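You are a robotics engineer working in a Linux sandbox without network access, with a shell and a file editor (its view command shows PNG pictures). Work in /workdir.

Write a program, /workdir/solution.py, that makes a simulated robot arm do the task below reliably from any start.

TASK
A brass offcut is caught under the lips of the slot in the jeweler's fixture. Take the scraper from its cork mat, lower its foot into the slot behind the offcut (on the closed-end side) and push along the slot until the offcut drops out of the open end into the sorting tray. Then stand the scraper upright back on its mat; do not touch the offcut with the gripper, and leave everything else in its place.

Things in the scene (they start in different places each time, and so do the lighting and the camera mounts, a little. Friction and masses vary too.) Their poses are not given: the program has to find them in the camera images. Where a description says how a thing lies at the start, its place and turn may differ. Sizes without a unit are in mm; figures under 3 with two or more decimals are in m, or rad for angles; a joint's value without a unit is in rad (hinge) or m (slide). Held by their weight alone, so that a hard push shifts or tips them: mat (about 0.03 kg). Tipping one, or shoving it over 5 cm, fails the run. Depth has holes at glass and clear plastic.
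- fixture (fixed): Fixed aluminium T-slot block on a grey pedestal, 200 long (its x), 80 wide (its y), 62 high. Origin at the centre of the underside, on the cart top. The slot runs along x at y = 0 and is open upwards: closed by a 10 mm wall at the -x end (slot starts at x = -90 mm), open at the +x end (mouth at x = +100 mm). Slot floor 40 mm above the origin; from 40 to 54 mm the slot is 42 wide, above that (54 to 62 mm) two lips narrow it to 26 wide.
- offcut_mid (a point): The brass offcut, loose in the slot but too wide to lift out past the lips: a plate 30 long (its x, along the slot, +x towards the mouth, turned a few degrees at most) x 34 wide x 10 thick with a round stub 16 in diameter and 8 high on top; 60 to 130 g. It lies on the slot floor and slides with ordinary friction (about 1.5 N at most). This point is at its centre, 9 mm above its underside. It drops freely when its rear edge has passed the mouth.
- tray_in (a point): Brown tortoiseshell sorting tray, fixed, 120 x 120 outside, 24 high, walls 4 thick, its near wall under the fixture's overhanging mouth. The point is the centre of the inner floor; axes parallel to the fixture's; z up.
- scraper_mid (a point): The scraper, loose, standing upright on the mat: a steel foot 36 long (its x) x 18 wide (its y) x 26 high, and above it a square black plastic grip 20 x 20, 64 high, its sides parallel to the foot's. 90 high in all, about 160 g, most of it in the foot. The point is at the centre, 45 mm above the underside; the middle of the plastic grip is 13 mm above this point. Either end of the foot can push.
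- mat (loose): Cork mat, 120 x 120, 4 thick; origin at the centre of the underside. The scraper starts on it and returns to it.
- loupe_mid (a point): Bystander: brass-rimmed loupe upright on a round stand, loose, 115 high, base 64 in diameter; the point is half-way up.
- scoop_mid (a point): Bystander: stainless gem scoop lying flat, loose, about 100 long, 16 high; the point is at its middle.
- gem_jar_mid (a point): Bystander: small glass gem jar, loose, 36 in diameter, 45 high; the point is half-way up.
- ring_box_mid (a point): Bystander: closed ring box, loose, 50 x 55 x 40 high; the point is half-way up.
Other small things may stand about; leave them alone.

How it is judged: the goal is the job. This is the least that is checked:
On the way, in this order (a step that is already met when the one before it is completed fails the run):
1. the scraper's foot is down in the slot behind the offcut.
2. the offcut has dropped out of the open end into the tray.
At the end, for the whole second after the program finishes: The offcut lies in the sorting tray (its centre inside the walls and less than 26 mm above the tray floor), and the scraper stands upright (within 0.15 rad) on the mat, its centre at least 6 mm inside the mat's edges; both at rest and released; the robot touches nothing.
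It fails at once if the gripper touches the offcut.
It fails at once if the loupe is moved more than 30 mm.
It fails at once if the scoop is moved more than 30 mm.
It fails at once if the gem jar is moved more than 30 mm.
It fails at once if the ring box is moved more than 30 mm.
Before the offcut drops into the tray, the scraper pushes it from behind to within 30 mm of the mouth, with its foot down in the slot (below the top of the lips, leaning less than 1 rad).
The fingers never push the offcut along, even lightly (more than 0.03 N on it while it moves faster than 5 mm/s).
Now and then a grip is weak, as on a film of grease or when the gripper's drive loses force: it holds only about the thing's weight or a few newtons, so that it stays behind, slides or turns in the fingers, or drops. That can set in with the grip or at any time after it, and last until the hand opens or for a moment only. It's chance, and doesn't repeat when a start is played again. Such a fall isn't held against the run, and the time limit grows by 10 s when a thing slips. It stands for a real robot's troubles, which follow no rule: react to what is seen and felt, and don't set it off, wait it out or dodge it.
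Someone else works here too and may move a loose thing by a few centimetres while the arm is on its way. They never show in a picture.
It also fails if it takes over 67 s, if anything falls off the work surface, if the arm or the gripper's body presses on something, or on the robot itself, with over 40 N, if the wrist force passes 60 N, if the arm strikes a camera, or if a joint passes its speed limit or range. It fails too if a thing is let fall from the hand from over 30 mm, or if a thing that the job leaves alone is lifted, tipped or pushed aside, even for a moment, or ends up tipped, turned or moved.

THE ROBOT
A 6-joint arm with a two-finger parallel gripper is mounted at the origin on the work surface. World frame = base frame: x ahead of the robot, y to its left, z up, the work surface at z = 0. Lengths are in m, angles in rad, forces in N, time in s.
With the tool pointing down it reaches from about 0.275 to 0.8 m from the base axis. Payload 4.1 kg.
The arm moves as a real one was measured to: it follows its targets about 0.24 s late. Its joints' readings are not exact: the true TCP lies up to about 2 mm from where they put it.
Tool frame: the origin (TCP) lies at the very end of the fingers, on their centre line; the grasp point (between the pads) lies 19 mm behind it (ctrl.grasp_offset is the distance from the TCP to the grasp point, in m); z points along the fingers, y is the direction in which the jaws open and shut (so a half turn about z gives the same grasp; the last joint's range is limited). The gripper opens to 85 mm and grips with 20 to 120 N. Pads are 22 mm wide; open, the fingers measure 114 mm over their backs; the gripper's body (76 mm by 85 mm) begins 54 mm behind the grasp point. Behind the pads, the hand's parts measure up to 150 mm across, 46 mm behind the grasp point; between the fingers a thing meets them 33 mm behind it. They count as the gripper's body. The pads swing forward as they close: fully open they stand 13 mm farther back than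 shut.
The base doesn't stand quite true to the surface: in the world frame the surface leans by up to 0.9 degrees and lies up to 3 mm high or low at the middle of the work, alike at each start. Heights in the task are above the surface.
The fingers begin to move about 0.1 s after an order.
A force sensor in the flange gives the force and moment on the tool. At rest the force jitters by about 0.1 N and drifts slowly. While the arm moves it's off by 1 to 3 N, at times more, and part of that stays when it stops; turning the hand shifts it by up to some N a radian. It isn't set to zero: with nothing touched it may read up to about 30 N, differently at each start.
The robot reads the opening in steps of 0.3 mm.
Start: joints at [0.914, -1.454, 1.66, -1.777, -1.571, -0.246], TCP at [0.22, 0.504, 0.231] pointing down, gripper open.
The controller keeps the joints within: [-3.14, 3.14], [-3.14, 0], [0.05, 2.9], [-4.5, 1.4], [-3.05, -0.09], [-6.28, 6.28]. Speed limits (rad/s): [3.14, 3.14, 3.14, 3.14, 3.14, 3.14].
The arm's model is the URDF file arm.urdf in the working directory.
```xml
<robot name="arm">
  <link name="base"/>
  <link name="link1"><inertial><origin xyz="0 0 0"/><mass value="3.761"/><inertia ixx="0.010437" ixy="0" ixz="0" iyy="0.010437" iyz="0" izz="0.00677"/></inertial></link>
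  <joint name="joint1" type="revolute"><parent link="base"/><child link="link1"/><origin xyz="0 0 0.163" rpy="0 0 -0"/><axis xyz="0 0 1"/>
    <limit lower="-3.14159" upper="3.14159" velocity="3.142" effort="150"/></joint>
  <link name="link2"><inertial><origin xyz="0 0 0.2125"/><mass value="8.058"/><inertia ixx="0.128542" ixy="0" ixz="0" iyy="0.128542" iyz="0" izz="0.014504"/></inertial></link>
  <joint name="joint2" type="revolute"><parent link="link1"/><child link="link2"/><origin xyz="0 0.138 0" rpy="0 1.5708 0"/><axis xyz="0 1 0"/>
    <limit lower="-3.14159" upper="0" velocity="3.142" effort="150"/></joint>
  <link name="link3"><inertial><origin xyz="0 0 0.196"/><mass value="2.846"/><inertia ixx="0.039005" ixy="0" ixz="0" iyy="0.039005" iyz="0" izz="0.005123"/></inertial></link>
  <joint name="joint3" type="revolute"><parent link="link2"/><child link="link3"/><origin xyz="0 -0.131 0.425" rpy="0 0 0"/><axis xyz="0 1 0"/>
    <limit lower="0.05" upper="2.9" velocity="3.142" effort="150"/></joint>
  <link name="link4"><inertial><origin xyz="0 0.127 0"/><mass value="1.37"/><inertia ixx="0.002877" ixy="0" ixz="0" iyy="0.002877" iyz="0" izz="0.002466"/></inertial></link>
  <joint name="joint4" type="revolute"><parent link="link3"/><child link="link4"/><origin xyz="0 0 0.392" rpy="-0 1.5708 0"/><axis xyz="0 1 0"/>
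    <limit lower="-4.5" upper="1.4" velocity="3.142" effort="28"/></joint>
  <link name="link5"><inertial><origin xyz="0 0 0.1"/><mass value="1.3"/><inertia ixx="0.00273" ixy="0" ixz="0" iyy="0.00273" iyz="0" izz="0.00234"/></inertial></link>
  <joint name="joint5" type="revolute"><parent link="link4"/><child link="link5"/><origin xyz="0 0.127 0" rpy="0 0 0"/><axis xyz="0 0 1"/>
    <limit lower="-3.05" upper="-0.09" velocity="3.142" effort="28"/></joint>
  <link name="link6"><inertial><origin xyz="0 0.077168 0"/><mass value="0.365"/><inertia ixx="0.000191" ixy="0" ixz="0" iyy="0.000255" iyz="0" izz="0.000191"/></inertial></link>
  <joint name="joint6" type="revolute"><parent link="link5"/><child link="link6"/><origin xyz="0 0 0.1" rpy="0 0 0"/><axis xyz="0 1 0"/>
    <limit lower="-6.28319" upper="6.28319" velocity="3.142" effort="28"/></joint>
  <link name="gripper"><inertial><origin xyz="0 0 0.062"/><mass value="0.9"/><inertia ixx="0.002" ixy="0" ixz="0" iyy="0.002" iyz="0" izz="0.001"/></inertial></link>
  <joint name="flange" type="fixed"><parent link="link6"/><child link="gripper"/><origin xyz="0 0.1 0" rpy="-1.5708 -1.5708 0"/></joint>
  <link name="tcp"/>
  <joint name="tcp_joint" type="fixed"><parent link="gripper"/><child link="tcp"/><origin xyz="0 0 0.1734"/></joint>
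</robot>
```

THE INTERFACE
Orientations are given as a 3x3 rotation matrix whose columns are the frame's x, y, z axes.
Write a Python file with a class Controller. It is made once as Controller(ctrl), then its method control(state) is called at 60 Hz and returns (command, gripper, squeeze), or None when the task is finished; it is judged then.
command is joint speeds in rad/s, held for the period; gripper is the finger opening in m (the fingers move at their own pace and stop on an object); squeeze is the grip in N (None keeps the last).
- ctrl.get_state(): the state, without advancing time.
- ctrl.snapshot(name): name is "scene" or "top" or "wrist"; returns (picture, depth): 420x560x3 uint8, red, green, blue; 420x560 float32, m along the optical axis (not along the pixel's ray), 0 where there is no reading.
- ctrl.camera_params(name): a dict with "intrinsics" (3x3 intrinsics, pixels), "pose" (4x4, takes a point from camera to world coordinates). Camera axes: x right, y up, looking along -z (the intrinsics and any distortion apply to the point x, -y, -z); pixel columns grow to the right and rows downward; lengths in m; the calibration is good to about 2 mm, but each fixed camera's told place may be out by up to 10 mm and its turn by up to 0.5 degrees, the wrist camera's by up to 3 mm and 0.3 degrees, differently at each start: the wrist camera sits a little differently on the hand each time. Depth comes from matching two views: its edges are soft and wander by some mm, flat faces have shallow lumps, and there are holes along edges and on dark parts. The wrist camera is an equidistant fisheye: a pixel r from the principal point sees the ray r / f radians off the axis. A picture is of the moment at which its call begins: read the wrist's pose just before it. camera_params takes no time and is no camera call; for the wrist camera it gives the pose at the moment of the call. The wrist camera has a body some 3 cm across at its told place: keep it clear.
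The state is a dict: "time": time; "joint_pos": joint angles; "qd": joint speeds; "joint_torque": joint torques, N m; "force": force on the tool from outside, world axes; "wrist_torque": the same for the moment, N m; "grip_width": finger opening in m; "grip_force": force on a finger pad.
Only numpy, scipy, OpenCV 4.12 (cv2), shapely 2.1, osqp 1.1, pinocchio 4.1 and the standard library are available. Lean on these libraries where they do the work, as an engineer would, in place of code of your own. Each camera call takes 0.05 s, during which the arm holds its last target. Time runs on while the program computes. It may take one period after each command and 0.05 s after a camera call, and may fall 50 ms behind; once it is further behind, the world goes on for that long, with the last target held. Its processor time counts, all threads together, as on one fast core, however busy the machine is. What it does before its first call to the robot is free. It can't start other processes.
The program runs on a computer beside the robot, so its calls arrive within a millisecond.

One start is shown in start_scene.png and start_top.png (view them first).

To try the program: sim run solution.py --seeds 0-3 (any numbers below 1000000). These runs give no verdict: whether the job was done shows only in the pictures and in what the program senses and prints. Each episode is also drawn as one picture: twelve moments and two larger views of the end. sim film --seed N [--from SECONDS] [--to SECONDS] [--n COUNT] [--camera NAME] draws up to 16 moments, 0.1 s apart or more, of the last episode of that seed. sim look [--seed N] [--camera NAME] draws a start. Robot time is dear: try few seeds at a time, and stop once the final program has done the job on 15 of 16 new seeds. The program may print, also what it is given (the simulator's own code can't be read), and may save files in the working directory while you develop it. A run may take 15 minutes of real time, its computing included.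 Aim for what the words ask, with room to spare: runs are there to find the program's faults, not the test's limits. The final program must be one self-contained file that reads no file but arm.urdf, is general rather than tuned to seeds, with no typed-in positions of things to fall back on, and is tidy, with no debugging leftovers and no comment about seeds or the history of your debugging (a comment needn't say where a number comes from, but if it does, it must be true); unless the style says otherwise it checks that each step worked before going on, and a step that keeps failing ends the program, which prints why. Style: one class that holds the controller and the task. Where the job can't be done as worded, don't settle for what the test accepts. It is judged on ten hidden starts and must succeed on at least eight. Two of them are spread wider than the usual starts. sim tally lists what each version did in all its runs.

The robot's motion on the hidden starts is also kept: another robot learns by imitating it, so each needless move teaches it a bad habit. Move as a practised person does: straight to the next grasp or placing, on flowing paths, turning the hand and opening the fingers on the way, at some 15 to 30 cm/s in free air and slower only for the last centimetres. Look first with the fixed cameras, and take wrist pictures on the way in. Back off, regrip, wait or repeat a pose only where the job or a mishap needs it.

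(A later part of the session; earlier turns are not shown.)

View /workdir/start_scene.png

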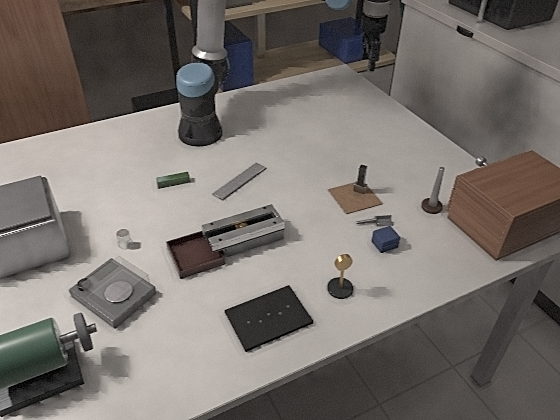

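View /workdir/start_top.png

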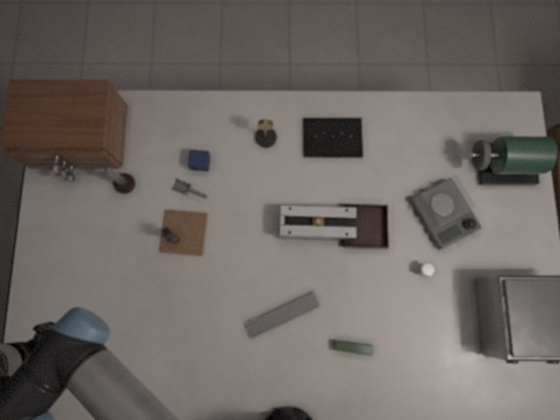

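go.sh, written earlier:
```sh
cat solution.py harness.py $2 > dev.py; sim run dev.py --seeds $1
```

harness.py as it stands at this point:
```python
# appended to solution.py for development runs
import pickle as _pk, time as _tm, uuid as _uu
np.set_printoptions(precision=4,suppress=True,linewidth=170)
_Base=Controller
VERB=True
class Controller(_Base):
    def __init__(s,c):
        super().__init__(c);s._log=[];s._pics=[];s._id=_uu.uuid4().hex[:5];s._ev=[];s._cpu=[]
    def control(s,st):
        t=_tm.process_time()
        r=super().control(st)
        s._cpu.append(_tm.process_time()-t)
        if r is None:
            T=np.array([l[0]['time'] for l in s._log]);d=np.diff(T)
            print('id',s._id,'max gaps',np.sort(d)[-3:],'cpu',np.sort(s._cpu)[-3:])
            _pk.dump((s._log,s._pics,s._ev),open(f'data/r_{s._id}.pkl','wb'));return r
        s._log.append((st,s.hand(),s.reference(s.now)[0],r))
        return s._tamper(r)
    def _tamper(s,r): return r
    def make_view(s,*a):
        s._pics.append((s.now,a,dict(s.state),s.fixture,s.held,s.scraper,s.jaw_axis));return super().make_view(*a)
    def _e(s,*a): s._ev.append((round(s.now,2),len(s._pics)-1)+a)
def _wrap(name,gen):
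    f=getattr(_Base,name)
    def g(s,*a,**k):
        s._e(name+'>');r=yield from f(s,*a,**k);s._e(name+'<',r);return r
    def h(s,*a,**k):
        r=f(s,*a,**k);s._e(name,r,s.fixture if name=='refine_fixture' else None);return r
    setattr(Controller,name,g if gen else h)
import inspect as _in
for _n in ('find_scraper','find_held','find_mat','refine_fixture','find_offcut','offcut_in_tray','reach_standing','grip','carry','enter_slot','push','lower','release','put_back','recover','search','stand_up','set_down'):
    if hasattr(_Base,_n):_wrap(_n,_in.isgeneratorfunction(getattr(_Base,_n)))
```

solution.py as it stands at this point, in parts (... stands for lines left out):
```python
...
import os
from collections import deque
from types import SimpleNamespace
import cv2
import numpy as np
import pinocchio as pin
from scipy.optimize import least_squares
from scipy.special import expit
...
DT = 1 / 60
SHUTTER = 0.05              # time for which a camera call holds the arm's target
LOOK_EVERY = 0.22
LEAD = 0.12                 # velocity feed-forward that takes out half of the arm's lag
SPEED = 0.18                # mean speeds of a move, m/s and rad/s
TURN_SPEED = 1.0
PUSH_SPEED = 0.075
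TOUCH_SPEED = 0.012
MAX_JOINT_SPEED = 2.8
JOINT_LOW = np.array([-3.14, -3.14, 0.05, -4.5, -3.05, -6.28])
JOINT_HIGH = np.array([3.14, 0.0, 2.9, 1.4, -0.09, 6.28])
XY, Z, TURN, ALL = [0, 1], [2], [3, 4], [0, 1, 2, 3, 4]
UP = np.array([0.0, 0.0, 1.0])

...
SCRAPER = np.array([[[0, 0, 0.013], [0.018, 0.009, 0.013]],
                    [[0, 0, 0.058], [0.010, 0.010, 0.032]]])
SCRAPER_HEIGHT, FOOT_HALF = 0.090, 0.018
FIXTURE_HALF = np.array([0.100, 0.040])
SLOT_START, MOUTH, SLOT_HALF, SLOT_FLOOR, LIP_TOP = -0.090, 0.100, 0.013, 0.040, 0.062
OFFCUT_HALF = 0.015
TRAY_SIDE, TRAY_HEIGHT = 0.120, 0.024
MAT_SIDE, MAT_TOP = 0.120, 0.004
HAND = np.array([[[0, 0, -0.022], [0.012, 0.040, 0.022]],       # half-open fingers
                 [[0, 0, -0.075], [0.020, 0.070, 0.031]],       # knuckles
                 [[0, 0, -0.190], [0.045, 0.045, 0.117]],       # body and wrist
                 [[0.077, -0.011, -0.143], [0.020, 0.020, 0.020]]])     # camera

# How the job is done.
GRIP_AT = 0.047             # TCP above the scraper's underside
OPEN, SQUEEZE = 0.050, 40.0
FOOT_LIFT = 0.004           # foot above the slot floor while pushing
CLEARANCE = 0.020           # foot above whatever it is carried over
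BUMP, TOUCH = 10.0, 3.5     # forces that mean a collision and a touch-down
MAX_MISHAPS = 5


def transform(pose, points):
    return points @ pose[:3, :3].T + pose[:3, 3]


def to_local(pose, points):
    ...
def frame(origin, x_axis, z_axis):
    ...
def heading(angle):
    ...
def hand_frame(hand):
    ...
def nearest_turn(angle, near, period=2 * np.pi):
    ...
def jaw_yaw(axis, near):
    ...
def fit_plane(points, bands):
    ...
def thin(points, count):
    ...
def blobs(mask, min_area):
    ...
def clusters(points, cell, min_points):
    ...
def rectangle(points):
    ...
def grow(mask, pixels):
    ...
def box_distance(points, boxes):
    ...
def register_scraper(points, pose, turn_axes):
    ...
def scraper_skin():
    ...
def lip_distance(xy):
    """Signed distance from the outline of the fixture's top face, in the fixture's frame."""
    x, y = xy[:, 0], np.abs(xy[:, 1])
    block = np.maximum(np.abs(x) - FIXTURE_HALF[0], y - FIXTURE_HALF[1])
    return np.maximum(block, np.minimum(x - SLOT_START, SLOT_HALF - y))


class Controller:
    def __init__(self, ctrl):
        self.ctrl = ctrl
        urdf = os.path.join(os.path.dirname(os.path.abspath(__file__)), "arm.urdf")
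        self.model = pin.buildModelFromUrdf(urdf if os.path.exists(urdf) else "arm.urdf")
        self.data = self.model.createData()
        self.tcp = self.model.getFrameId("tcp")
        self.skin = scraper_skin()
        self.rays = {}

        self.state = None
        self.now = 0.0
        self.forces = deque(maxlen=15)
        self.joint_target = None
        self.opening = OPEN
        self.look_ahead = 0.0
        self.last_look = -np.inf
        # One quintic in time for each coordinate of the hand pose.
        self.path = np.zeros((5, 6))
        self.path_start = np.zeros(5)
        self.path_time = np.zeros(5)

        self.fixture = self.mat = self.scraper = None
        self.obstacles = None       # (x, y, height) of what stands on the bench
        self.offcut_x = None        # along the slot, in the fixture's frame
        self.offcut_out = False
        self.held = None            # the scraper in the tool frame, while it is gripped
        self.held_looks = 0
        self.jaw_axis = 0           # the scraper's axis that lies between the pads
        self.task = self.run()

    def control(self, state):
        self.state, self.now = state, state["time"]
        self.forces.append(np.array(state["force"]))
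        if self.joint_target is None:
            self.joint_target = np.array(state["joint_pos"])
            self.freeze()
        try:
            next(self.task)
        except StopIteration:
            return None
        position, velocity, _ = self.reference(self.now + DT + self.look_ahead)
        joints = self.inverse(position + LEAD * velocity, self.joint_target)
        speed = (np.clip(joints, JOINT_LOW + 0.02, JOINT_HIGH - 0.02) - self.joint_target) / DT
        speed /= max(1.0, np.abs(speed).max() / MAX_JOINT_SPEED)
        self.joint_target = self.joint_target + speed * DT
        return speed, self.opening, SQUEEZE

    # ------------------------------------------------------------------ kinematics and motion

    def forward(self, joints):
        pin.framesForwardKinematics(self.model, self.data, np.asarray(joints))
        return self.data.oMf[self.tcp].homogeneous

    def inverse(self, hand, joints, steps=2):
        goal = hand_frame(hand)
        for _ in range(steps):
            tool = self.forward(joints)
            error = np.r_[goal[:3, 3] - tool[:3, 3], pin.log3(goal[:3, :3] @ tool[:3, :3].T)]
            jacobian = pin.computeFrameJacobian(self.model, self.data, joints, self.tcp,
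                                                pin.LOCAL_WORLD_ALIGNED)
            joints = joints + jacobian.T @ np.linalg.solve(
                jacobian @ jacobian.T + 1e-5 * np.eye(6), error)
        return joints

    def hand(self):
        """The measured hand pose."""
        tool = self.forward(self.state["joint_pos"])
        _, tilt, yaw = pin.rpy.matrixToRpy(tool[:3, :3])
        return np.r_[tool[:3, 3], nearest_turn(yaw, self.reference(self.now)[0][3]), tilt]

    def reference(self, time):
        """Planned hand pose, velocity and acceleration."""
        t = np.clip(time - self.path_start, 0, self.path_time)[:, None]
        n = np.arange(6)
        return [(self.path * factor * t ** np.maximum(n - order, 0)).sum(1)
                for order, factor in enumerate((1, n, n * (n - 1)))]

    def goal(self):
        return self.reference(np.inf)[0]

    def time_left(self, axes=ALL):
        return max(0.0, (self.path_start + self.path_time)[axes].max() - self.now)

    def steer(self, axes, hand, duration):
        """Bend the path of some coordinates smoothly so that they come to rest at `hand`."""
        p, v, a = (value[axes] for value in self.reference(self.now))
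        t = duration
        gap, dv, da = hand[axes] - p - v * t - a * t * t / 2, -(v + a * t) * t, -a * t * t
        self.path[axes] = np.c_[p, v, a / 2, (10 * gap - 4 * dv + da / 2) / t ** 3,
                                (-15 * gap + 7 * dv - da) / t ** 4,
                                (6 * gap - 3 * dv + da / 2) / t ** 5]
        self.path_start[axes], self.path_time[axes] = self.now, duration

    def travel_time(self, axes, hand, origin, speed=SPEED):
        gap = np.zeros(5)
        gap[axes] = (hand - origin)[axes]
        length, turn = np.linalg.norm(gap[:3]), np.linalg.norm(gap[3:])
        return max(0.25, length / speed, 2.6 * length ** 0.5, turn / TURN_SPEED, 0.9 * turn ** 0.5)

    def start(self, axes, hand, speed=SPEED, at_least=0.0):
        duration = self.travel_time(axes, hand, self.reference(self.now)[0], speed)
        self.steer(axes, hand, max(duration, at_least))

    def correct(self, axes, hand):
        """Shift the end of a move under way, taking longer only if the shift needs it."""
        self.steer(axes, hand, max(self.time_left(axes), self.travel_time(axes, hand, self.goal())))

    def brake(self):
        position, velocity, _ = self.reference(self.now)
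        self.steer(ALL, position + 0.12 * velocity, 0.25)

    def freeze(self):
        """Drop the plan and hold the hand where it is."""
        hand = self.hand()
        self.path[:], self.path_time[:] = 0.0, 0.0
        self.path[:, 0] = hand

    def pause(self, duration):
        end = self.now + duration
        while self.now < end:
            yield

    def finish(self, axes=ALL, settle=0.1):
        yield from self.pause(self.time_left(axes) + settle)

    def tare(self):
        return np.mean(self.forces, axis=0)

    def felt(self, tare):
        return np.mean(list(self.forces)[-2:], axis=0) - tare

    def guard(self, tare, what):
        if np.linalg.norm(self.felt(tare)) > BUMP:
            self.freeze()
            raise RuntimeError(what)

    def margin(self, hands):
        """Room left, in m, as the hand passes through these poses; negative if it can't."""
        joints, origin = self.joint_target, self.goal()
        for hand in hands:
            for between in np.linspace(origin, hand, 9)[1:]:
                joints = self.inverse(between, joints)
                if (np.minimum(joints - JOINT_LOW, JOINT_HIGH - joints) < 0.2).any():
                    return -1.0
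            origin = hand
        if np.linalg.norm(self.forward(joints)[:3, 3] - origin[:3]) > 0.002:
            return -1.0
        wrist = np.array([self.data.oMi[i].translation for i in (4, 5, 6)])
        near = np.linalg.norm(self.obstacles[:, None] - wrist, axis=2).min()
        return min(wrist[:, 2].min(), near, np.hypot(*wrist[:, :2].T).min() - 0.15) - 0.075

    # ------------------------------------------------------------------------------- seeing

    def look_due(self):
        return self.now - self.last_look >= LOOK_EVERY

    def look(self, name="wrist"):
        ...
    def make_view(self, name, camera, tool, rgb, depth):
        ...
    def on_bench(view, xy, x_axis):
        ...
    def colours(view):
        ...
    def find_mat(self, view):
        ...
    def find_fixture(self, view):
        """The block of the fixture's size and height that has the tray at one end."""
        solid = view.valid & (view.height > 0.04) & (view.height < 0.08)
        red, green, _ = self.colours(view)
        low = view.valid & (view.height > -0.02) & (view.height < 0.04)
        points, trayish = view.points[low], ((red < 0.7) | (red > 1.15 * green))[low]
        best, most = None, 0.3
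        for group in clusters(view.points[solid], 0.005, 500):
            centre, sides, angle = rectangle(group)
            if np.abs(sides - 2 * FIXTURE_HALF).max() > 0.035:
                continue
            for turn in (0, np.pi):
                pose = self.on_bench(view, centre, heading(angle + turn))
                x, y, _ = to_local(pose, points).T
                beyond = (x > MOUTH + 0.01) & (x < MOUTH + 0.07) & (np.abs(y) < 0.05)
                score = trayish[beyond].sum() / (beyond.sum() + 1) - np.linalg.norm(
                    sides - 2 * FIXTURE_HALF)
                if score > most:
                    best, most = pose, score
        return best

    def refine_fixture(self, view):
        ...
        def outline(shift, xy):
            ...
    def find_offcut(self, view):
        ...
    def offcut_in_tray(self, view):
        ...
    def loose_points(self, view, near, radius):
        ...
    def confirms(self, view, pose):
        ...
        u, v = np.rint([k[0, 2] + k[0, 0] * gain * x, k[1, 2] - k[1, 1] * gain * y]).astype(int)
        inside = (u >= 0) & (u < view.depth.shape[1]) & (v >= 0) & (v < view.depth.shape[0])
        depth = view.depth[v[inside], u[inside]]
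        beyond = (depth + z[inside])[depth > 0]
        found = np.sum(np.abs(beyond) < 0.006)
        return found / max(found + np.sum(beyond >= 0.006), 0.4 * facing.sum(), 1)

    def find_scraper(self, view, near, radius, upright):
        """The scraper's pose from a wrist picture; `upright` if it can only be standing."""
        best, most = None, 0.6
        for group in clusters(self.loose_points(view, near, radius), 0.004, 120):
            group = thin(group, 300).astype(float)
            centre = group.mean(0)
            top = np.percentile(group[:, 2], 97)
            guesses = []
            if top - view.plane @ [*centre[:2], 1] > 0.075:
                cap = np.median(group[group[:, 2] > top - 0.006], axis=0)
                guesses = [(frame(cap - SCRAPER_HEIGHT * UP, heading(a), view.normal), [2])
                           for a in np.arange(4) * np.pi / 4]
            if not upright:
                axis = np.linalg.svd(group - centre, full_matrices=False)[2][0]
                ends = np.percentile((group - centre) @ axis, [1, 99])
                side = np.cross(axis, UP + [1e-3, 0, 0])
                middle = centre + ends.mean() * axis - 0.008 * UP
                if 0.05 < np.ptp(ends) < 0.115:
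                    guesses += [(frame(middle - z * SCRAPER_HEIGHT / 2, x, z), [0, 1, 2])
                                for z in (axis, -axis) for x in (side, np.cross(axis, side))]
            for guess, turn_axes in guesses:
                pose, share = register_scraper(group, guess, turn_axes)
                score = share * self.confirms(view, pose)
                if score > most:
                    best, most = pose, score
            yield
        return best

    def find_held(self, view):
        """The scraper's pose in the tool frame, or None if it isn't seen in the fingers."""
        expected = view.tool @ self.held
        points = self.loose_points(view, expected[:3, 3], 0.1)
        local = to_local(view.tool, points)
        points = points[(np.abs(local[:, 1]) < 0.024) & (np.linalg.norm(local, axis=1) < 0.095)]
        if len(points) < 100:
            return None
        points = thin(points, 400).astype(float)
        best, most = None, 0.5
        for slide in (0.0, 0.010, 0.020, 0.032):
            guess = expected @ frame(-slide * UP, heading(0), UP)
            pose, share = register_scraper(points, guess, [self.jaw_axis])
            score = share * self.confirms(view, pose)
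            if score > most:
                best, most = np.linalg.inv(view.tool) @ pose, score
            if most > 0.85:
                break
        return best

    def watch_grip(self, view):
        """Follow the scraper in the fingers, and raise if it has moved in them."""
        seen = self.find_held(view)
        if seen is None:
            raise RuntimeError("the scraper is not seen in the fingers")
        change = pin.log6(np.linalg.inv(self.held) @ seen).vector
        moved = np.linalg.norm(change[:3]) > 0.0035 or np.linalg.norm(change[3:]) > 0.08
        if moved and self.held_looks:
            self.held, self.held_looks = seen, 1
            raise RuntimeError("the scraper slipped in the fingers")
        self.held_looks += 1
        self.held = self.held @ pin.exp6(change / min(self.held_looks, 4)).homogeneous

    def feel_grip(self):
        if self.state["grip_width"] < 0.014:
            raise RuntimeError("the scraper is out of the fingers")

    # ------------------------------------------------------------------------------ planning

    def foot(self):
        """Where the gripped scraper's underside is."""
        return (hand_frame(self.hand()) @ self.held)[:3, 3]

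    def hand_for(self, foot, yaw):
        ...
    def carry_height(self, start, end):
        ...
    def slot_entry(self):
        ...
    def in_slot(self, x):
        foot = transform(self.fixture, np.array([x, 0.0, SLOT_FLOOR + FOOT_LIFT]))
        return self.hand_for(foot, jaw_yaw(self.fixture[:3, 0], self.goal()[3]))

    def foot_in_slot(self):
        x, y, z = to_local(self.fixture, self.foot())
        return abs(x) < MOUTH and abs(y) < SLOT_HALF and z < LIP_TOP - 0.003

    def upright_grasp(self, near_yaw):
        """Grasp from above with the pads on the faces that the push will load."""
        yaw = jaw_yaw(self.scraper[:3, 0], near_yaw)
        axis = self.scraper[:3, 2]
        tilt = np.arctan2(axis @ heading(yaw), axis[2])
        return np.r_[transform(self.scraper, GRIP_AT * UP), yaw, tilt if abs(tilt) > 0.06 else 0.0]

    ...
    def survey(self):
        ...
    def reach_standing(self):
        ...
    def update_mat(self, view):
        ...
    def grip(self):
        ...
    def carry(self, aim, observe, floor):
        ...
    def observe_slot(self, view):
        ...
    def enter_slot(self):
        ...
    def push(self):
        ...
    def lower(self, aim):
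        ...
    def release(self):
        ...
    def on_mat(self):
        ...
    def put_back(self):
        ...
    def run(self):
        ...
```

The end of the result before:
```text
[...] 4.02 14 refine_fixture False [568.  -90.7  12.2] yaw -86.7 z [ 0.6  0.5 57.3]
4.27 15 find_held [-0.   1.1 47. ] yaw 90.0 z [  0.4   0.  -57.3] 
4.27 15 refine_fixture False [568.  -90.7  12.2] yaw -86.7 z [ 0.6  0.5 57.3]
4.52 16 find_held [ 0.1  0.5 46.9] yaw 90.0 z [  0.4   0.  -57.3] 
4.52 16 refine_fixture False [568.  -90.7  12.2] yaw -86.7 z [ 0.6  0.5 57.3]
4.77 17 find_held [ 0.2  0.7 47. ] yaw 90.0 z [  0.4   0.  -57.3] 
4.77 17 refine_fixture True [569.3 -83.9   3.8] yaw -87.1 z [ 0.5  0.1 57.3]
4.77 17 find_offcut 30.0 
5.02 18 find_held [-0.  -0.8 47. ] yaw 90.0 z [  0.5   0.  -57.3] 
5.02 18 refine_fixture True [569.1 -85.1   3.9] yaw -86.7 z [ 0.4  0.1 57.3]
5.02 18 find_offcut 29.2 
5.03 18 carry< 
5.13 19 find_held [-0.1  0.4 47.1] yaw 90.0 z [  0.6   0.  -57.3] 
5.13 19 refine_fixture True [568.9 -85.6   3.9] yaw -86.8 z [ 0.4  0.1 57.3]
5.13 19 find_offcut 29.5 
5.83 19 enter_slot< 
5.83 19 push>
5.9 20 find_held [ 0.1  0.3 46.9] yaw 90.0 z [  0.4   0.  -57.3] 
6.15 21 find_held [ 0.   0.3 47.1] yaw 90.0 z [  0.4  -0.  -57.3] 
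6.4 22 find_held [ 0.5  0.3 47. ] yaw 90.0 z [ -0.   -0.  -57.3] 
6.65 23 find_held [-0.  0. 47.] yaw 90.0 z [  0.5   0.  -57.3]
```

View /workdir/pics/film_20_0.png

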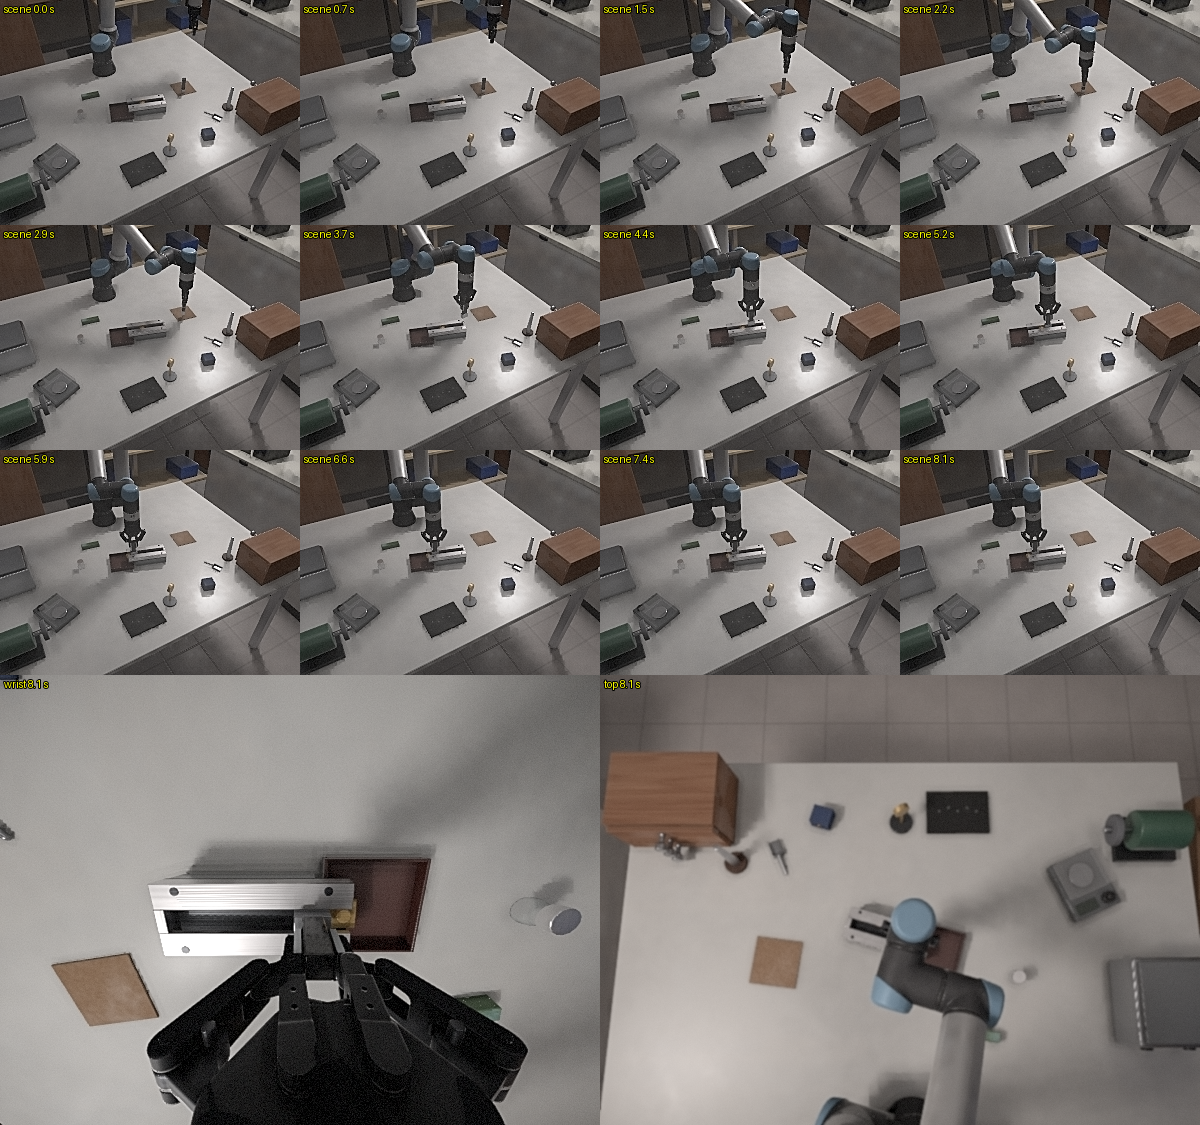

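```bash
cd /workdir; python3 - <<'E'
s=open('solution.py').read()
def rep(a,b,new):
    global s
    i=s.index(a);j=s.index(b,i) if b else len(s);s=s[:i]+new+s[j:]
def sub(a,b):
    global s
    assert s.count(a)==1,a
    s=s.replace(a,b)
rep("        # One quintic","        self.fixture = self.mat",'''        self.target = None          # the hand pose at which the moves under way will end
        self.moves = []             # (start time, duration, displacement), superposed

''')
sub("        self.offcut_out = False\n","        self.offcut_out = self.offcut_seen_in_tray = False\n")
sub("        self.held_looks = 0\n        self.jaw","        self.held_looks = 0\n        self.slipped = False        # the present grip has let the scraper move\n        self.jaw")
sub("""            self.freeze()
        try:""","""            self.target = np.zeros(5)
            self.freeze()
        try:""")
sub("position, velocity, _ = self.reference(self.now + DT","position, velocity = self.reference(self.now + DT")
rep("    def reference(","    def pause(",'''    def reference(self, time):
        """Planned hand pose and velocity: a sum of minimum-jerk moves, so that they blend."""
        position, velocity = self.target.copy(), np.zeros(5)
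        for start, duration, shift in self.moves:
            u = min(max((time - start) / duration, 0.0), 1.0)
            position -= shift * (1 - u ** 3 * (10 - 15 * u + 6 * u * u))
            velocity += shift * 30 * (u * (1 - u)) ** 2 / duration
        return position, velocity

    def time_left(self, axes=ALL):
        """Time until the planned motion of these coordinates has all but ended."""
        return max([0.0] + [start + duration - self.now for start, duration, shift in self.moves
                            if (np.abs(shift[axes]) > NEGLIGIBLE[axes]).any()])

    def move(self, axes, hand, speed=SPEED, at_least=0.3):
        """Add a move that takes some coordinates of the target to those of `hand`."""
        shift = np.zeros(5)
        shift[axes] = (hand - self.target)[axes]
        length, turn = np.linalg.norm(shift[:3]), np.linalg.norm(shift[3:])
        duration = max(at_least, length / speed, 2.6 * length ** 0.5,
                       turn / TURN_SPEED, 0.9 * turn ** 0.5)
        self.moves = [move for move in self.moves if move[0] + move[1] > self.now]
        self.moves.append((self.now, duration, shift))
        self.target = self.target + shift

    def correct(self, axes, hand):
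        """Shift the end of a move under way, taking longer only if the shift needs it."""
        self.move(axes, hand, at_least=max(0.3, self.time_left(axes)))

    def rise(self, height):
        """Start upwards to a TCP height, unless already bound higher."""
        self.move(Z, np.maximum(self.target, height))

    def brake(self):
        """Come to rest by the second half of a minimum-jerk move."""
        position, velocity = self.reference(self.now)
        duration = 0.45
        shift = velocity * duration / 1.875
        self.target, self.moves = position + shift / 2, [(self.now - duration / 2, duration, shift)]

    def freeze(self):
        """Drop the plan and hold the hand where it is."""
        self.target, self.moves = self.hand(), []

''')
sub("UP = np","NEGLIGIBLE = np.array([0.002, 0.002, 0.001, 0.04, 0.04])\nUP = np")
s=s.replace("self.goal()","self.target")
sub("TOUCH_SPEED = 0.012","TOUCH_SPEED = 0.007")
rep("    def margin(","    # ---------------------------------------------------------------------------",'''    def follow(self, joints, origin, hand):
        """Joints at the end of a straight move, or None if the arm can't make it freely."""
        for between in np.linspace(origin, hand, 9)[1:]:
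            joints = self.inverse(between, joints)
            if (np.minimum(joints - JOINT_LOW, JOINT_HIGH - joints) < 0.25).any():
                return None
        if np.linalg.norm(self.forward(joints)[:3, 3] - hand[:3]) > 0.002:
            return None
        wrist = np.array([self.data.oMi[i].translation for i in (4, 5, 6)])
        nearest = np.linalg.norm(self.obstacles[:, None] - wrist, axis=2).min()
        off_base = np.hypot(*wrist[:, :2].T).min() - 0.15
        return joints if min(wrist[:, 2].min(), nearest, off_base) > 0.085 else None

''')
sub("        best, most = None, 0.3\n","        best, most = None, 0.5\n")
sub("((red < 0.7) | (red > 1.15 * green))[low]","(red > 1.1 * green)[low] * 1.0 + (red < 0.75)[low]")
sub("score = trayish[beyond].sum() / (beyond.sum() + 1) - np.linalg.norm(\n                    sides - 2 * FIXTURE_HALF)","score = trayish[beyond].sum() / (beyond.sum() + 1)")
rep("    def find_scraper(","    def find_held(",'''    def find_scraper(self, view, radius, standing):
        """The scraper's pose, near its last known one; `standing` if it can't have fallen."""
        best, most = None, 0.6
        for group in clusters(self.loose_points(view, self.scraper[:3, 3], radius), 0.004, 120):
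            group = thin(group, 300).astype(float)
            centre = group.mean(0)
            top = np.percentile(group[:, 2], 97)
            support = top - SCRAPER_HEIGHT
            guesses = []
            if abs(support - self.scraper[2, 3]) < (0.025 if standing else 0.15):
                cap = np.median(group[group[:, 2] > top - 0.006], axis=0)
                guesses = [(frame([*cap[:2], support], heading(yaw), view.normal), [2])
                           for yaw in np.arange(4) * np.pi / 4]
            if not standing:
                axis = np.linalg.svd(group - centre, full_matrices=False)[2][0]
                ends = np.percentile((group - centre) @ axis, [1, 99])
                side = np.cross(axis, UP + [1e-3, 0, 0])
                middle = centre + ends.mean() * axis - 0.008 * UP
                if 0.05 < np.ptp(ends) < 0.115:
                    guesses += [(frame(middle - z * SCRAPER_HEIGHT / 2, x, z), [0, 1, 2])
                                for z in (axis, -axis) for x in (side, np.cross(axis, side))]
            for guess, turn_axes in guesses:
                pose, share = register_scraper(group, guess, turn_axes)
                score = share * self.confirms(view, pose)
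                if score > most:
                    best, most = pose, score
            if guesses:
                yield
        return best

''')
rep("        best, most = None, 0.5\n        for slide","    def feel_grip",'''        best, most = None, 0.5
        for slide, turn in SLIPS:
            swing = pin.SE3(pin.rpy.rpyToMatrix(0.0, turn, 0.0), np.zeros(3)).homogeneous
            guess = view.tool @ swing @ self.held @ frame(-slide * UP, heading(0), UP)
            pose, share = register_scraper(points, guess, [self.jaw_axis])
            score = share * self.confirms(view, pose)
            if score > most:
                best, most = np.linalg.inv(view.tool) @ pose, score
            if most > 0.8:
                break
        return best

    def watch_grip(self, view):
        """Follow the scraper in the fingers; raise when it is gone or first moves in them."""
        seen = self.find_held(view)
        if seen is None:
            self.slipped = True
            raise RuntimeError("the scraper is not seen in the fingers")
        change = pin.log6(np.linalg.inv(self.held) @ seen).vector
        moved = np.linalg.norm(change[:3]) > 0.0035 or np.linalg.norm(change[3:]) > 0.08
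        if moved and self.held_looks:
            self.held, self.held_looks = seen, 1
            if not self.slipped:
                self.slipped = True
                raise RuntimeError("the scraper slipped in the fingers")
        else:
            self.held_looks += 1
            self.held = self.held @ pin.exp6(change / min(self.held_looks, 4)).homogeneous

''')
rep("    def feel_grip","    # ----------------------------------------------------------------------",'''    def gripping(self):
        return self.held is not None and self.state["grip_width"] > 0.014

    def feel_grip(self):
        if not self.gripping():
            raise RuntimeError("the scraper is out of the fingers")

''')
sub("MAX_MISHAPS = 5","""MAX_MISHAPS = 6
SLIPS = ((0, 0), (0.010, 0), (0.020, 0), (0.032, 0), (0, 0.5), (0, -0.5))   # (slide, turn) to try""")
rep("    def upright_grasp(",None,'''    def lean(self, yaw):
        """The scraper's lean towards a heading."""
        return np.arctan2(self.scraper[:3, 2] @ heading(yaw), self.scraper[2, 2])

    def upright_grasp(self):
        """Grasp from above with the pads on the faces that the push will load."""
        yaw = jaw_yaw(self.scraper[:3, 0], self.target[3])
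        tilt = self.lean(yaw) if abs(self.lean(yaw)) > 0.06 else 0.0
        return np.r_[transform(self.scraper, GRIP_AT * UP), yaw, tilt]

    def stands_on_mat(self):
        x, y, z = to_local(self.mat, self.scraper[:3, 3])
        return (self.scraper[2, 2] > np.cos(0.1) and abs(z - MAT_TOP) < 0.01
                and max(abs(x), abs(y)) < MAT_SIDE / 2 - FOOT_HALF)

    def on_mat(self, yaw=None):
        return self.hand_for(transform(self.mat, MAT_TOP * UP), self.target[3] if yaw is None else yaw)

    def support_below(self):
        """The point under the foot where the scraper can be stood, or None."""
        foot = self.foot()
        in_fixture, on_mat = to_local(self.fixture, foot), to_local(self.mat, foot)
        if self.foot_in_slot():
            return transform(self.fixture, np.r_[in_fixture[:2], SLOT_FLOOR])
        off_centre = np.abs(on_mat[:2]).max()
        if off_centre < MAT_SIDE / 2 - FOOT_HALF:
            return transform(self.mat, np.r_[on_mat[:2], MAT_TOP])
        crowd = np.sum(np.hypot(*(self.obstacles[:, :2] - foot[:2]).T) < 0.06)
        if off_centre > MAT_SIDE / 2 + 0.04 and crowd < 5:
            return transform(self.mat, np.r_[on_mat[:2], 0.0])
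        return None

    def plan_righting(self, view):
        """Grasp for a fallen scraper, and the yaw at which to stand it on the mat.

        The hand leans one way to take it and the other way to put it down.
        """
        self.jaw_axis = int(np.argmin(np.abs(self.scraper[2, :2])))
        around = thin(view.points[view.valid & (view.height > 0.008)], 6000).astype(float)
        around = around[box_distance(to_local(self.scraper, around), SCRAPER)[0] > 0.007]
        tall = self.obstacles[self.obstacles[:, 2] > 0.03]

        def collides(hand):
            pose = hand_frame(hand)
            return (np.sum(box_distance(to_local(pose, around), HAND)[0] < 0) > 4
                    or np.sum(box_distance(to_local(pose, tall), HAND[1:])[0] < 0.008) > 4)

        near = jaw_yaw(self.scraper[:3, self.jaw_axis], self.target[3])
        tcp = transform(self.scraper, GRIP_AT * UP) + 0.003 * UP
        stand = transform(self.mat, (MAT_TOP + GRIP_AT) * UP)
        for reach in (0.8, 0.6, 0.42):
            for yaw in (near, nearest_turn(near + np.pi, self.target[3])):
                grasp = np.r_[tcp, yaw, np.clip(self.lean(yaw), -reach, reach)]
                joints = self.follow(self.joint_target, self.target, grasp)
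                if joints is None or collides(grasp):
                    continue
                for turn in np.array([0, 1, -1, 2, -2, 3, -3, 4]) * np.pi / 4:
                    place = np.r_[stand, yaw + turn, grasp[4] - self.lean(yaw)]
                    if self.follow(joints, grasp, place) is not None and not collides(place):
                        return grasp, place[3]
                    yield
        raise RuntimeError("the fallen scraper lies where the hand can't take it")

    # -------------------------------------------------------------------------------- steps

    def survey(self):
        """Find everything roughly with the fixed cameras."""
        for name in ("top", "top", "scene"):
            view = yield from self.look(name)
            fixture, mat = self.find_fixture(view), self.find_mat(view)
            if fixture is None or mat is None:
                continue
            self.fixture, self.mat = fixture, mat
            standing = view.valid & (view.height > 0.012) & (view.height < 0.19)
            things = np.c_[view.points[standing][:, :2], view.height[standing]]
            on_mat = (np.abs(to_local(mat, things)[:, :2]) < MAT_SIDE / 2 + 0.01).all(1)
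            grip = things[on_mat & (things[:, 2] > 0.05)]
            place = np.median(grip[:, :2], axis=0) if len(grip) > 5 else mat[:2, 3]
            self.scraper = self.on_bench(view, place, heading(0))
            self.scraper[2, 3] += MAT_TOP
            self.obstacles = things[~on_mat][::2]
            return
        raise RuntimeError("the fixed cameras don't find the fixture and the mat")

    def update_mat(self, view):
        mat = self.find_mat(view)
        if mat is not None:
            self.mat = mat

    def reach_standing(self):
        """Bring the open fingers down around the standing scraper, following it on the way."""
        over = np.array([0, 0, SCRAPER_HEIGHT - GRIP_AT + 0.03, 0, 0])
        grasp = np.r_[transform(self.scraper, GRIP_AT * UP), self.target[3], 0.0]
        self.move(ALL, grasp + over)
        deadline = self.now + self.time_left() + 5.0
        last_seen, descending, tare = -np.inf, False, None
        while not descending or self.time_left() > 0.1:
            if self.now > deadline:
                raise RuntimeError("the scraper is not where it should be")
            if self.look_due() and (not descending or self.time_left(Z) > 0.25):
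                view = yield from self.look()
                seen = yield from self.find_scraper(view, 0.11, standing=True)
                if seen is not None:
                    self.scraper, last_seen = seen, self.now
                    grasp = self.upright_grasp()
                    shift = grasp - self.target
                    if descending and (np.hypot(*shift[:2]) > 0.008 or abs(shift[3]) > 0.3):
                        descending = False
                        self.brake()
                        self.move(Z, grasp + over)
                        while self.hand()[2] < grasp[2] + over[2] - 0.02:
                            yield
                    self.correct(XY + TURN, grasp)
                    self.correct(Z, grasp if descending else grasp + over)
                if not descending:
                    self.update_mat(view)
            if not descending and self.now - last_seen < 0.3 and self.aligned_soon(grasp):
                descending, tare = True, self.tare()
                self.move(Z, grasp, at_least=0.9)
            if descending:
                self.guard(tare, "the fingers bumped into something")
            yield

    def aligned_soon(self, hand, within=0.3):
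        """Whether the plan has the hand over `hand`, and turned like it, a moment from now."""
        gap = np.abs(self.reference(self.now + within)[0] - hand)
        return (gap < NEGLIGIBLE)[XY + TURN].all()

    def grip(self):
        """Close on the scraper and measure how it sits in the fingers."""
        self.opening = 0.0
        deadline = self.now + 0.7
        while self.state["grip_force"] < SQUEEZE / 2 or self.state["grip_width"] > 0.024:
            if self.now > deadline:
                break
            yield
        if not 0.016 < self.state["grip_width"] < 0.024:
            raise RuntimeError("the fingers didn't close on the scraper's grip")
        # The pads have centred and squared it.
        held = np.linalg.inv(hand_frame(self.hand())) @ self.scraper
        across = np.array([0.0, np.sign(held[1, self.jaw_axis]), 0.0])
        axis = held[:3, 2] * [1, 0, 1]
        x_axis = across if self.jaw_axis == 0 else np.cross(across, axis)
        self.held = frame(held[:3, 3] * [1, 0, 1], x_axis, axis)
        self.held_looks, self.slipped = 0, False
        self.watch_grip((yield from self.look()))

    def pick_up(self):
        """Grip the standing scraper, directly if it is between the open fingers already."""
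        grasp, self.jaw_axis = self.upright_grasp(), 0
        if np.hypot(*(grasp - self.target)[:2]) < 0.012 and self.target[2] < grasp[2] + 0.06:
            self.move(ALL, grasp)
            while self.time_left() > 0.1:
                self.guard(self.tare(), "the fingers bumped into something")
                yield
        else:
            if self.target[2] < grasp[2] + 0.06:
                self.rise(grasp[2] + 0.075)
                yield from self.pause(self.time_left() - 0.2)
            yield from self.reach_standing()
        yield from self.grip()

    def carry(self, aim, observe, arrived):
        """Lift the scraper and carry it towards the hand pose aim(), until arrived().

        observe(view) refines the aim from the pictures taken on the way.
        """
        hand, start = aim(), self.foot()
        end = (hand_frame(hand) @ self.held)[:3, 3]
        bench = self.fixture[2, 3]
        cruise = self.carry_height(start, end)
        free = self.carry_height(start, start + 0.15 * (end - start)) - CLEARANCE + 0.005
        if self.foot_in_slot():
            free = LIP_TOP - 0.006
        if abs(hand[4]) > 0.3:      # a leaning hand reaches far to the side, and low
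            cruise, free = max(cruise, 0.12), 0.08
        self.rise(hand[2] + bench + cruise - end[2])
        # Set off sideways once the scraper is seen to come along and is clear of its surroundings.
        proof = min(start[2] + 0.005, bench + cruise - 0.005)
        lifted, under_way, deadline = False, False, self.now + 8.0
        while not (under_way and arrived()):
            if self.now > deadline:
                raise RuntimeError("the place to take the scraper to is not seen")
            self.feel_grip()
            self.guard(self.tare(), "the scraper bumped into something")
            risen = self.time_left(Z) == 0
            if self.look_due() if lifted else risen or self.foot()[2] > proof:
                view = yield from self.look()
                self.watch_grip(view)
                lifted = True
                if under_way:
                    observe(view)
                    self.correct(XY + TURN, aim())
            if lifted and not under_way and (risen or self.foot()[2] > bench + free):
                under_way = True
                self.move(XY + TURN, aim())
            yield

    def enter_slot(self):
        """Carry the scraper to the fixture and lower its foot behind the offcut."""
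        sightings = []

        def observe(view):
            if self.refine_fixture(view):
                seen = self.find_offcut(view)
                if seen is not None:
                    self.offcut_x = seen
                    sightings.append(np.hypot(*(self.hand() - self.slot_entry())[:2]))

        def arrived():
            return bool(sightings) and sightings[-1] < 0.06 and self.aligned_soon(self.slot_entry(), 0.15)

        yield from self.carry(self.slot_entry, observe, arrived)
        if self.offcut_x - OFFCUT_HALF - SLOT_START < 2 * FOOT_HALF + 0.003:
            raise RuntimeError("there is no room for the foot behind the offcut")
        self.move(Z, self.slot_entry(), at_least=0.9)
        tare = self.tare()
        while self.time_left(Z) > 0.15:
            self.feel_grip()
            self.guard(tare, "the foot bumped on its way into the slot")
            if self.now - self.last_look > 0.15:
                view = yield from self.look()
                self.watch_grip(view)
                if self.time_left(Z) > 0.55:
                    observe(view)
                    self.move(XY + TURN, self.slot_entry())
            yield

    def push(self):
        """Push along the slot until the foot's front is just past the mouth."""
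        here = to_local(self.fixture, self.foot())[0]
        self.move(Z, self.in_slot(here))
        self.move(ALL, self.in_slot(MOUTH - FOOT_HALF + 0.003), PUSH_SPEED)
        tare, deadline = self.tare(), self.now + self.time_left() + 0.6
        while self.now < deadline and not (self.offcut_out and self.time_left() < 0.15):
            self.feel_grip()
            self.guard(tare, "the push is blocked")
            if self.look_due():
                view = yield from self.look()
                self.observe_offcut(view)
                self.watch_grip(view)
            yield
        if not self.offcut_out:
            if self.find_offcut((yield from self.look())) is not None:
                raise RuntimeError("the offcut is still in the slot")
            self.offcut_out = True

    def observe_offcut(self, view):
        seen = self.find_offcut(view)
        if seen is not None:
            self.offcut_x = seen
        elif self.offcut_in_tray(view):
            self.offcut_out = self.offcut_seen_in_tray = True

    def lower(self, aim):
        """Lower the foot towards the hand pose aim(), until it is felt to stand."""
        above = np.array([0, 0, 0.0015, 0, 0])
        self.move(Z, np.minimum(aim() + above, self.target), 0.11)
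        while self.time_left(Z) > 0.15:
            self.feel_grip()
            self.guard(self.tare(), "the foot bumped on its way down")
            if self.look_due() and self.time_left(Z) > 0.3:
                self.watch_grip((yield from self.look()))
                if aim()[2] > self.target[2]:
                    self.move(Z, aim() + above)
            yield
        tare = self.tare()
        self.move(Z, np.minimum(aim(), self.target) - 2 * above, TOUCH_SPEED)
        end = self.now + self.time_left(Z) + 0.1
        while self.felt(tare)[2] < TOUCH and self.now < end:
            yield
        self.freeze()

    def release(self):
        if self.held is not None:
            self.scraper = hand_frame(self.hand()) @ self.held
        self.held, self.opening = None, OPEN
        deadline = self.now + 0.6
        while self.state["grip_width"] < 0.034 and self.now < deadline:
            yield

    def stand_on_mat(self, yaw=None):
        """Carry the scraper to the middle of the mat, stand it there and let go."""
        def aim():
            return self.on_mat(yaw)

        def observe(view):
            if self.offcut_out and not self.offcut_seen_in_tray:
                self.observe_offcut(view)
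            self.update_mat(view)

        def arrived():
            clear = self.carry_height(self.foot(), self.mat[:3, 3]) < CLEARANCE + 0.01
            return self.aligned_soon(aim(), 0.5 if clear else 0.15)

        yield from self.carry(aim, observe, arrived)
        yield from self.lower(aim)
        yield from self.release()

    def withdraw(self):
        """Draw the open fingers up off the scraper and check that it stands on the mat."""
        self.rise(self.scraper[2, 3] + SCRAPER_HEIGHT + 0.03)
        yield from self.pause(self.time_left())
        if not (yield from self.locate(0.11, standing=True)) or not self.stands_on_mat():
            raise RuntimeError("the scraper doesn't stand on the mat")

    # ------------------------------------------------------------------------------ mishaps

    def locate(self, radius, standing):
        """Look for the loose scraper.  Returns the view if it is found."""
        view = yield from self.look()
        self.refine_fixture(view)
        self.update_mat(view)
        self.observe_offcut(view)
        yield
        seen = yield from self.find_scraper(view, radius, standing)
        if seen is None:
            return None
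        self.scraper = seen
        return view

    def search(self):
        """Rise, and look for the scraper around where it was last known to be."""
        height = self.fixture[2, 3] + 0.18
        self.rise(height)
        yield from self.pause(self.time_left() - 0.35)
        yaw = self.target[3]
        for back, aside in ((0.04, 0), (0.13, 0), (0.04, 0.1), (0.04, -0.1)):
            place = self.scraper[:3, 3] - back * heading(yaw) + aside * heading(yaw + np.pi / 2)
            self.move(ALL, np.r_[place[:2], height, yaw, 0.0])
            yield from self.pause(self.time_left())
            view = yield from self.locate(0.25, standing=False)
            if view:
                return view
        raise RuntimeError("the scraper is not found")

    def right(self, view):
        """Take the fallen scraper and stand it on the mat."""
        grasp, yaw = yield from self.plan_righting(view)
        self.opening = OPEN - 0.008
        self.move(XY + TURN, grasp)
        yield from self.pause(self.time_left() - 0.5)
        self.move(Z, grasp + [0, 0, 0.008, 0, 0], 0.12)
        while self.time_left() > 0.15:
            self.guard(self.tare(), "the hand bumped into something")
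            yield
        tare = self.tare()
        self.move(Z, grasp, 2 * TOUCH_SPEED)
        end = self.now + self.time_left() + 0.1
        while self.now < end:
            if self.felt(tare)[2] > TOUCH:      # leave room for the pads to swing forward
                self.freeze()
                self.rise(self.target[2] + 0.004)
                yield from self.pause(self.time_left())
                break
            yield
        yield from self.grip()
        self.slipped = True         # it is gripped anew once it stands, so a shift doesn't matter
        yield from self.stand_on_mat(yaw)

    def set_down(self):
        """Stand the slipping scraper on the nearest good support and let go."""
        self.watch_grip((yield from self.look()))
        yield from self.pause(self.time_left() - 0.1)
        support = self.support_below()
        if support is None or (self.offcut_out and np.hypot(*(support - self.mat[:3, 3])[:2]) < 0.12
                               and self.foot()[2] > support[2] + 0.03):
            yield from self.stand_on_mat()
            return
        if self.foot()[2] > support[2] + 0.002:
            self.move(XY + TURN, self.hand_for(support, self.target[3]))
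            yield from self.lower(lambda: self.hand_for(support, self.target[3]))
        yield from self.release()

    def recover(self):
        """After a mishap: end with the scraper held firmly, or standing free at a known pose."""
        self.brake()
        if self.gripping() and not self.slipped:
            return
        if self.gripping() and self.find_held((yield from self.look())) is not None:
            yield from self.set_down()
        else:
            yield from self.pause(self.time_left())
            yield from self.release()
        view = yield from self.locate(0.06, standing=True)
        if not view:
            view = yield from self.search()
        if self.scraper[2, 2] < np.cos(0.45) or abs(self.scraper[2, 0]) > 0.25:
            yield from self.right(view)

    def work(self):
        """Do what is left of the job."""
        if self.held is None and not (self.offcut_out and self.stands_on_mat()):
            yield from self.pick_up()
            behind = self.foot_in_slot() and to_local(self.fixture, self.foot())[0] < self.offcut_x
        else:
            behind = False
        if not self.offcut_out:
            if not behind:
                yield from self.enter_slot()
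            yield from self.push()
        if self.held is not None:
            yield from self.stand_on_mat()
        yield from self.withdraw()

    def run(self):
        try:
            yield from self.survey()
        except RuntimeError as mishap:
            print(f"Stopping: {mishap}.")
            return
        for attempt in range(MAX_MISHAPS + 1):
            try:
                if attempt:
                    yield from self.recover()
                yield from self.work()
            except RuntimeError as mishap:
                print(f"{self.now:.1f} s: {mishap}.")
                reason = mishap
            else:
                print("Done: the offcut is in the tray and the scraper stands on its mat."
                      if self.offcut_seen_in_tray else
                      "The offcut has left the slot, but was not seen in the tray.")
                return
        print(f"Stopping after {MAX_MISHAPS} attempts to recover: {reason}.")
        self.brake()
        yield from self.pause(self.time_left() + 0.2)
''')
sub("self.offcut_x = None        #","self.offcut_x = 0.0         #")
rep("    def finish(","    def tare(","")
open('solution.py','w').write(s)
E
sed -i "s/'put_back','recover','search','stand_up','set_down'/'stand_on_mat','recover','search','right','set_down','plan_righting','withdraw'/" harness.py
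bash go.sh 0-3
```

```text
seed 0: ran (11.53 s, 0.12 s of it while the program computed)
  peaks (forces smoothed over 0.04 s; joint_speed as a share of its limit): {'wrist_N': 13.95, 'joint_speed': 0.39}
  printed:
    Done: the offcut is in the tray and the scraper stands on its mat.
    id 69421 max gaps [0.0667 0.0667 0.125 ] cpu [0.0264 0.0306 0.0626]
seed 1: stopped at 14.08 s: the program stopped with an error, or used up its computing time (14.08 s, 0.05 s of it while the program computed)
  peaks (forces smoothed over 0.04 s; joint_speed as a share of its limit): {'wrist_N': 20.73, 'joint_speed': 0.64}
  printed:
    Traceback (most recent call last):
      File "/workdir/dev.py", line 1053, in control
        _pk.dump((s._log,s._pics,s._ev),open(f'data/r_{s._id}.pkl','wb'));return r
        ~~~~~~~~^^^^^^^^^^^^^^^^^^^^^^^^^^^^^^^^^^^^^^^^^^^^^^^^^^^^^^^^^
    OSError: [Errno 27] File too large
    2.9 s: the scraper slipped in the fingers.
    Done: the offcut is in the tray and the scraper stands on its mat.
    id 09ea7 max gaps [0.0667 0.0667 0.1166] cpu [0.0249 0.0423 0.0621]
seed 2: ran (11.31 s, 0.06 s of it while the program computed)
  peaks (forces smoothed over 0.04 s; joint_speed as a share of its limit): {'wrist_N': 21.01, 'joint_speed': 0.22}
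  printed:
    Done: the offcut is in the tray and the scraper stands on its mat.
    id 07061 max gaps [0.0667 0.0667 0.125 ] cpu [0.024  0.024  0.0591]
seed 3: stopped at 13.11 s: the program stopped with an error, or used up its computing time (13.11 s, 0.06 s of it while the program computed)
  peaks (forces smoothed over 0.04 s; joint_speed as a share of its limit): {'wrist_N': 14.62, 'joint_speed': 0.37}
  printed:
    Traceback (most recent call last):
      File "/workdir/dev.py", line 1053, in control
        _pk.dump((s._log,s._pics,s._ev),open(f'data/r_{s._id}.pkl','wb'));return r
        ~~~~~~~~^^^^^^^^^^^^^^^^^^^^^^^^^^^^^^^^^^^^^^^^^^^^^^^^^^^^^^^^^
    OSError: [Errno 27] File too large
    3.5 s: the scraper slipped in the fingers.
    Done: the offcut is in the tray and the scraper stands on its mat.
    id 55c32 max gaps [0.0667 0.0667 0.125 ] cpu [0.0247 0.0406 0.0623]
seed 0 drawn, picture: /workdir/pics/film_24_0.png
seed 1 drawn, picture: /workdir/pics/film_24_1.png
seed 2 drawn, picture: /workdir/pics/film_24_2.png
seed 3 drawn, picture: /workdir/pics/film_24_3.png
4 run
```

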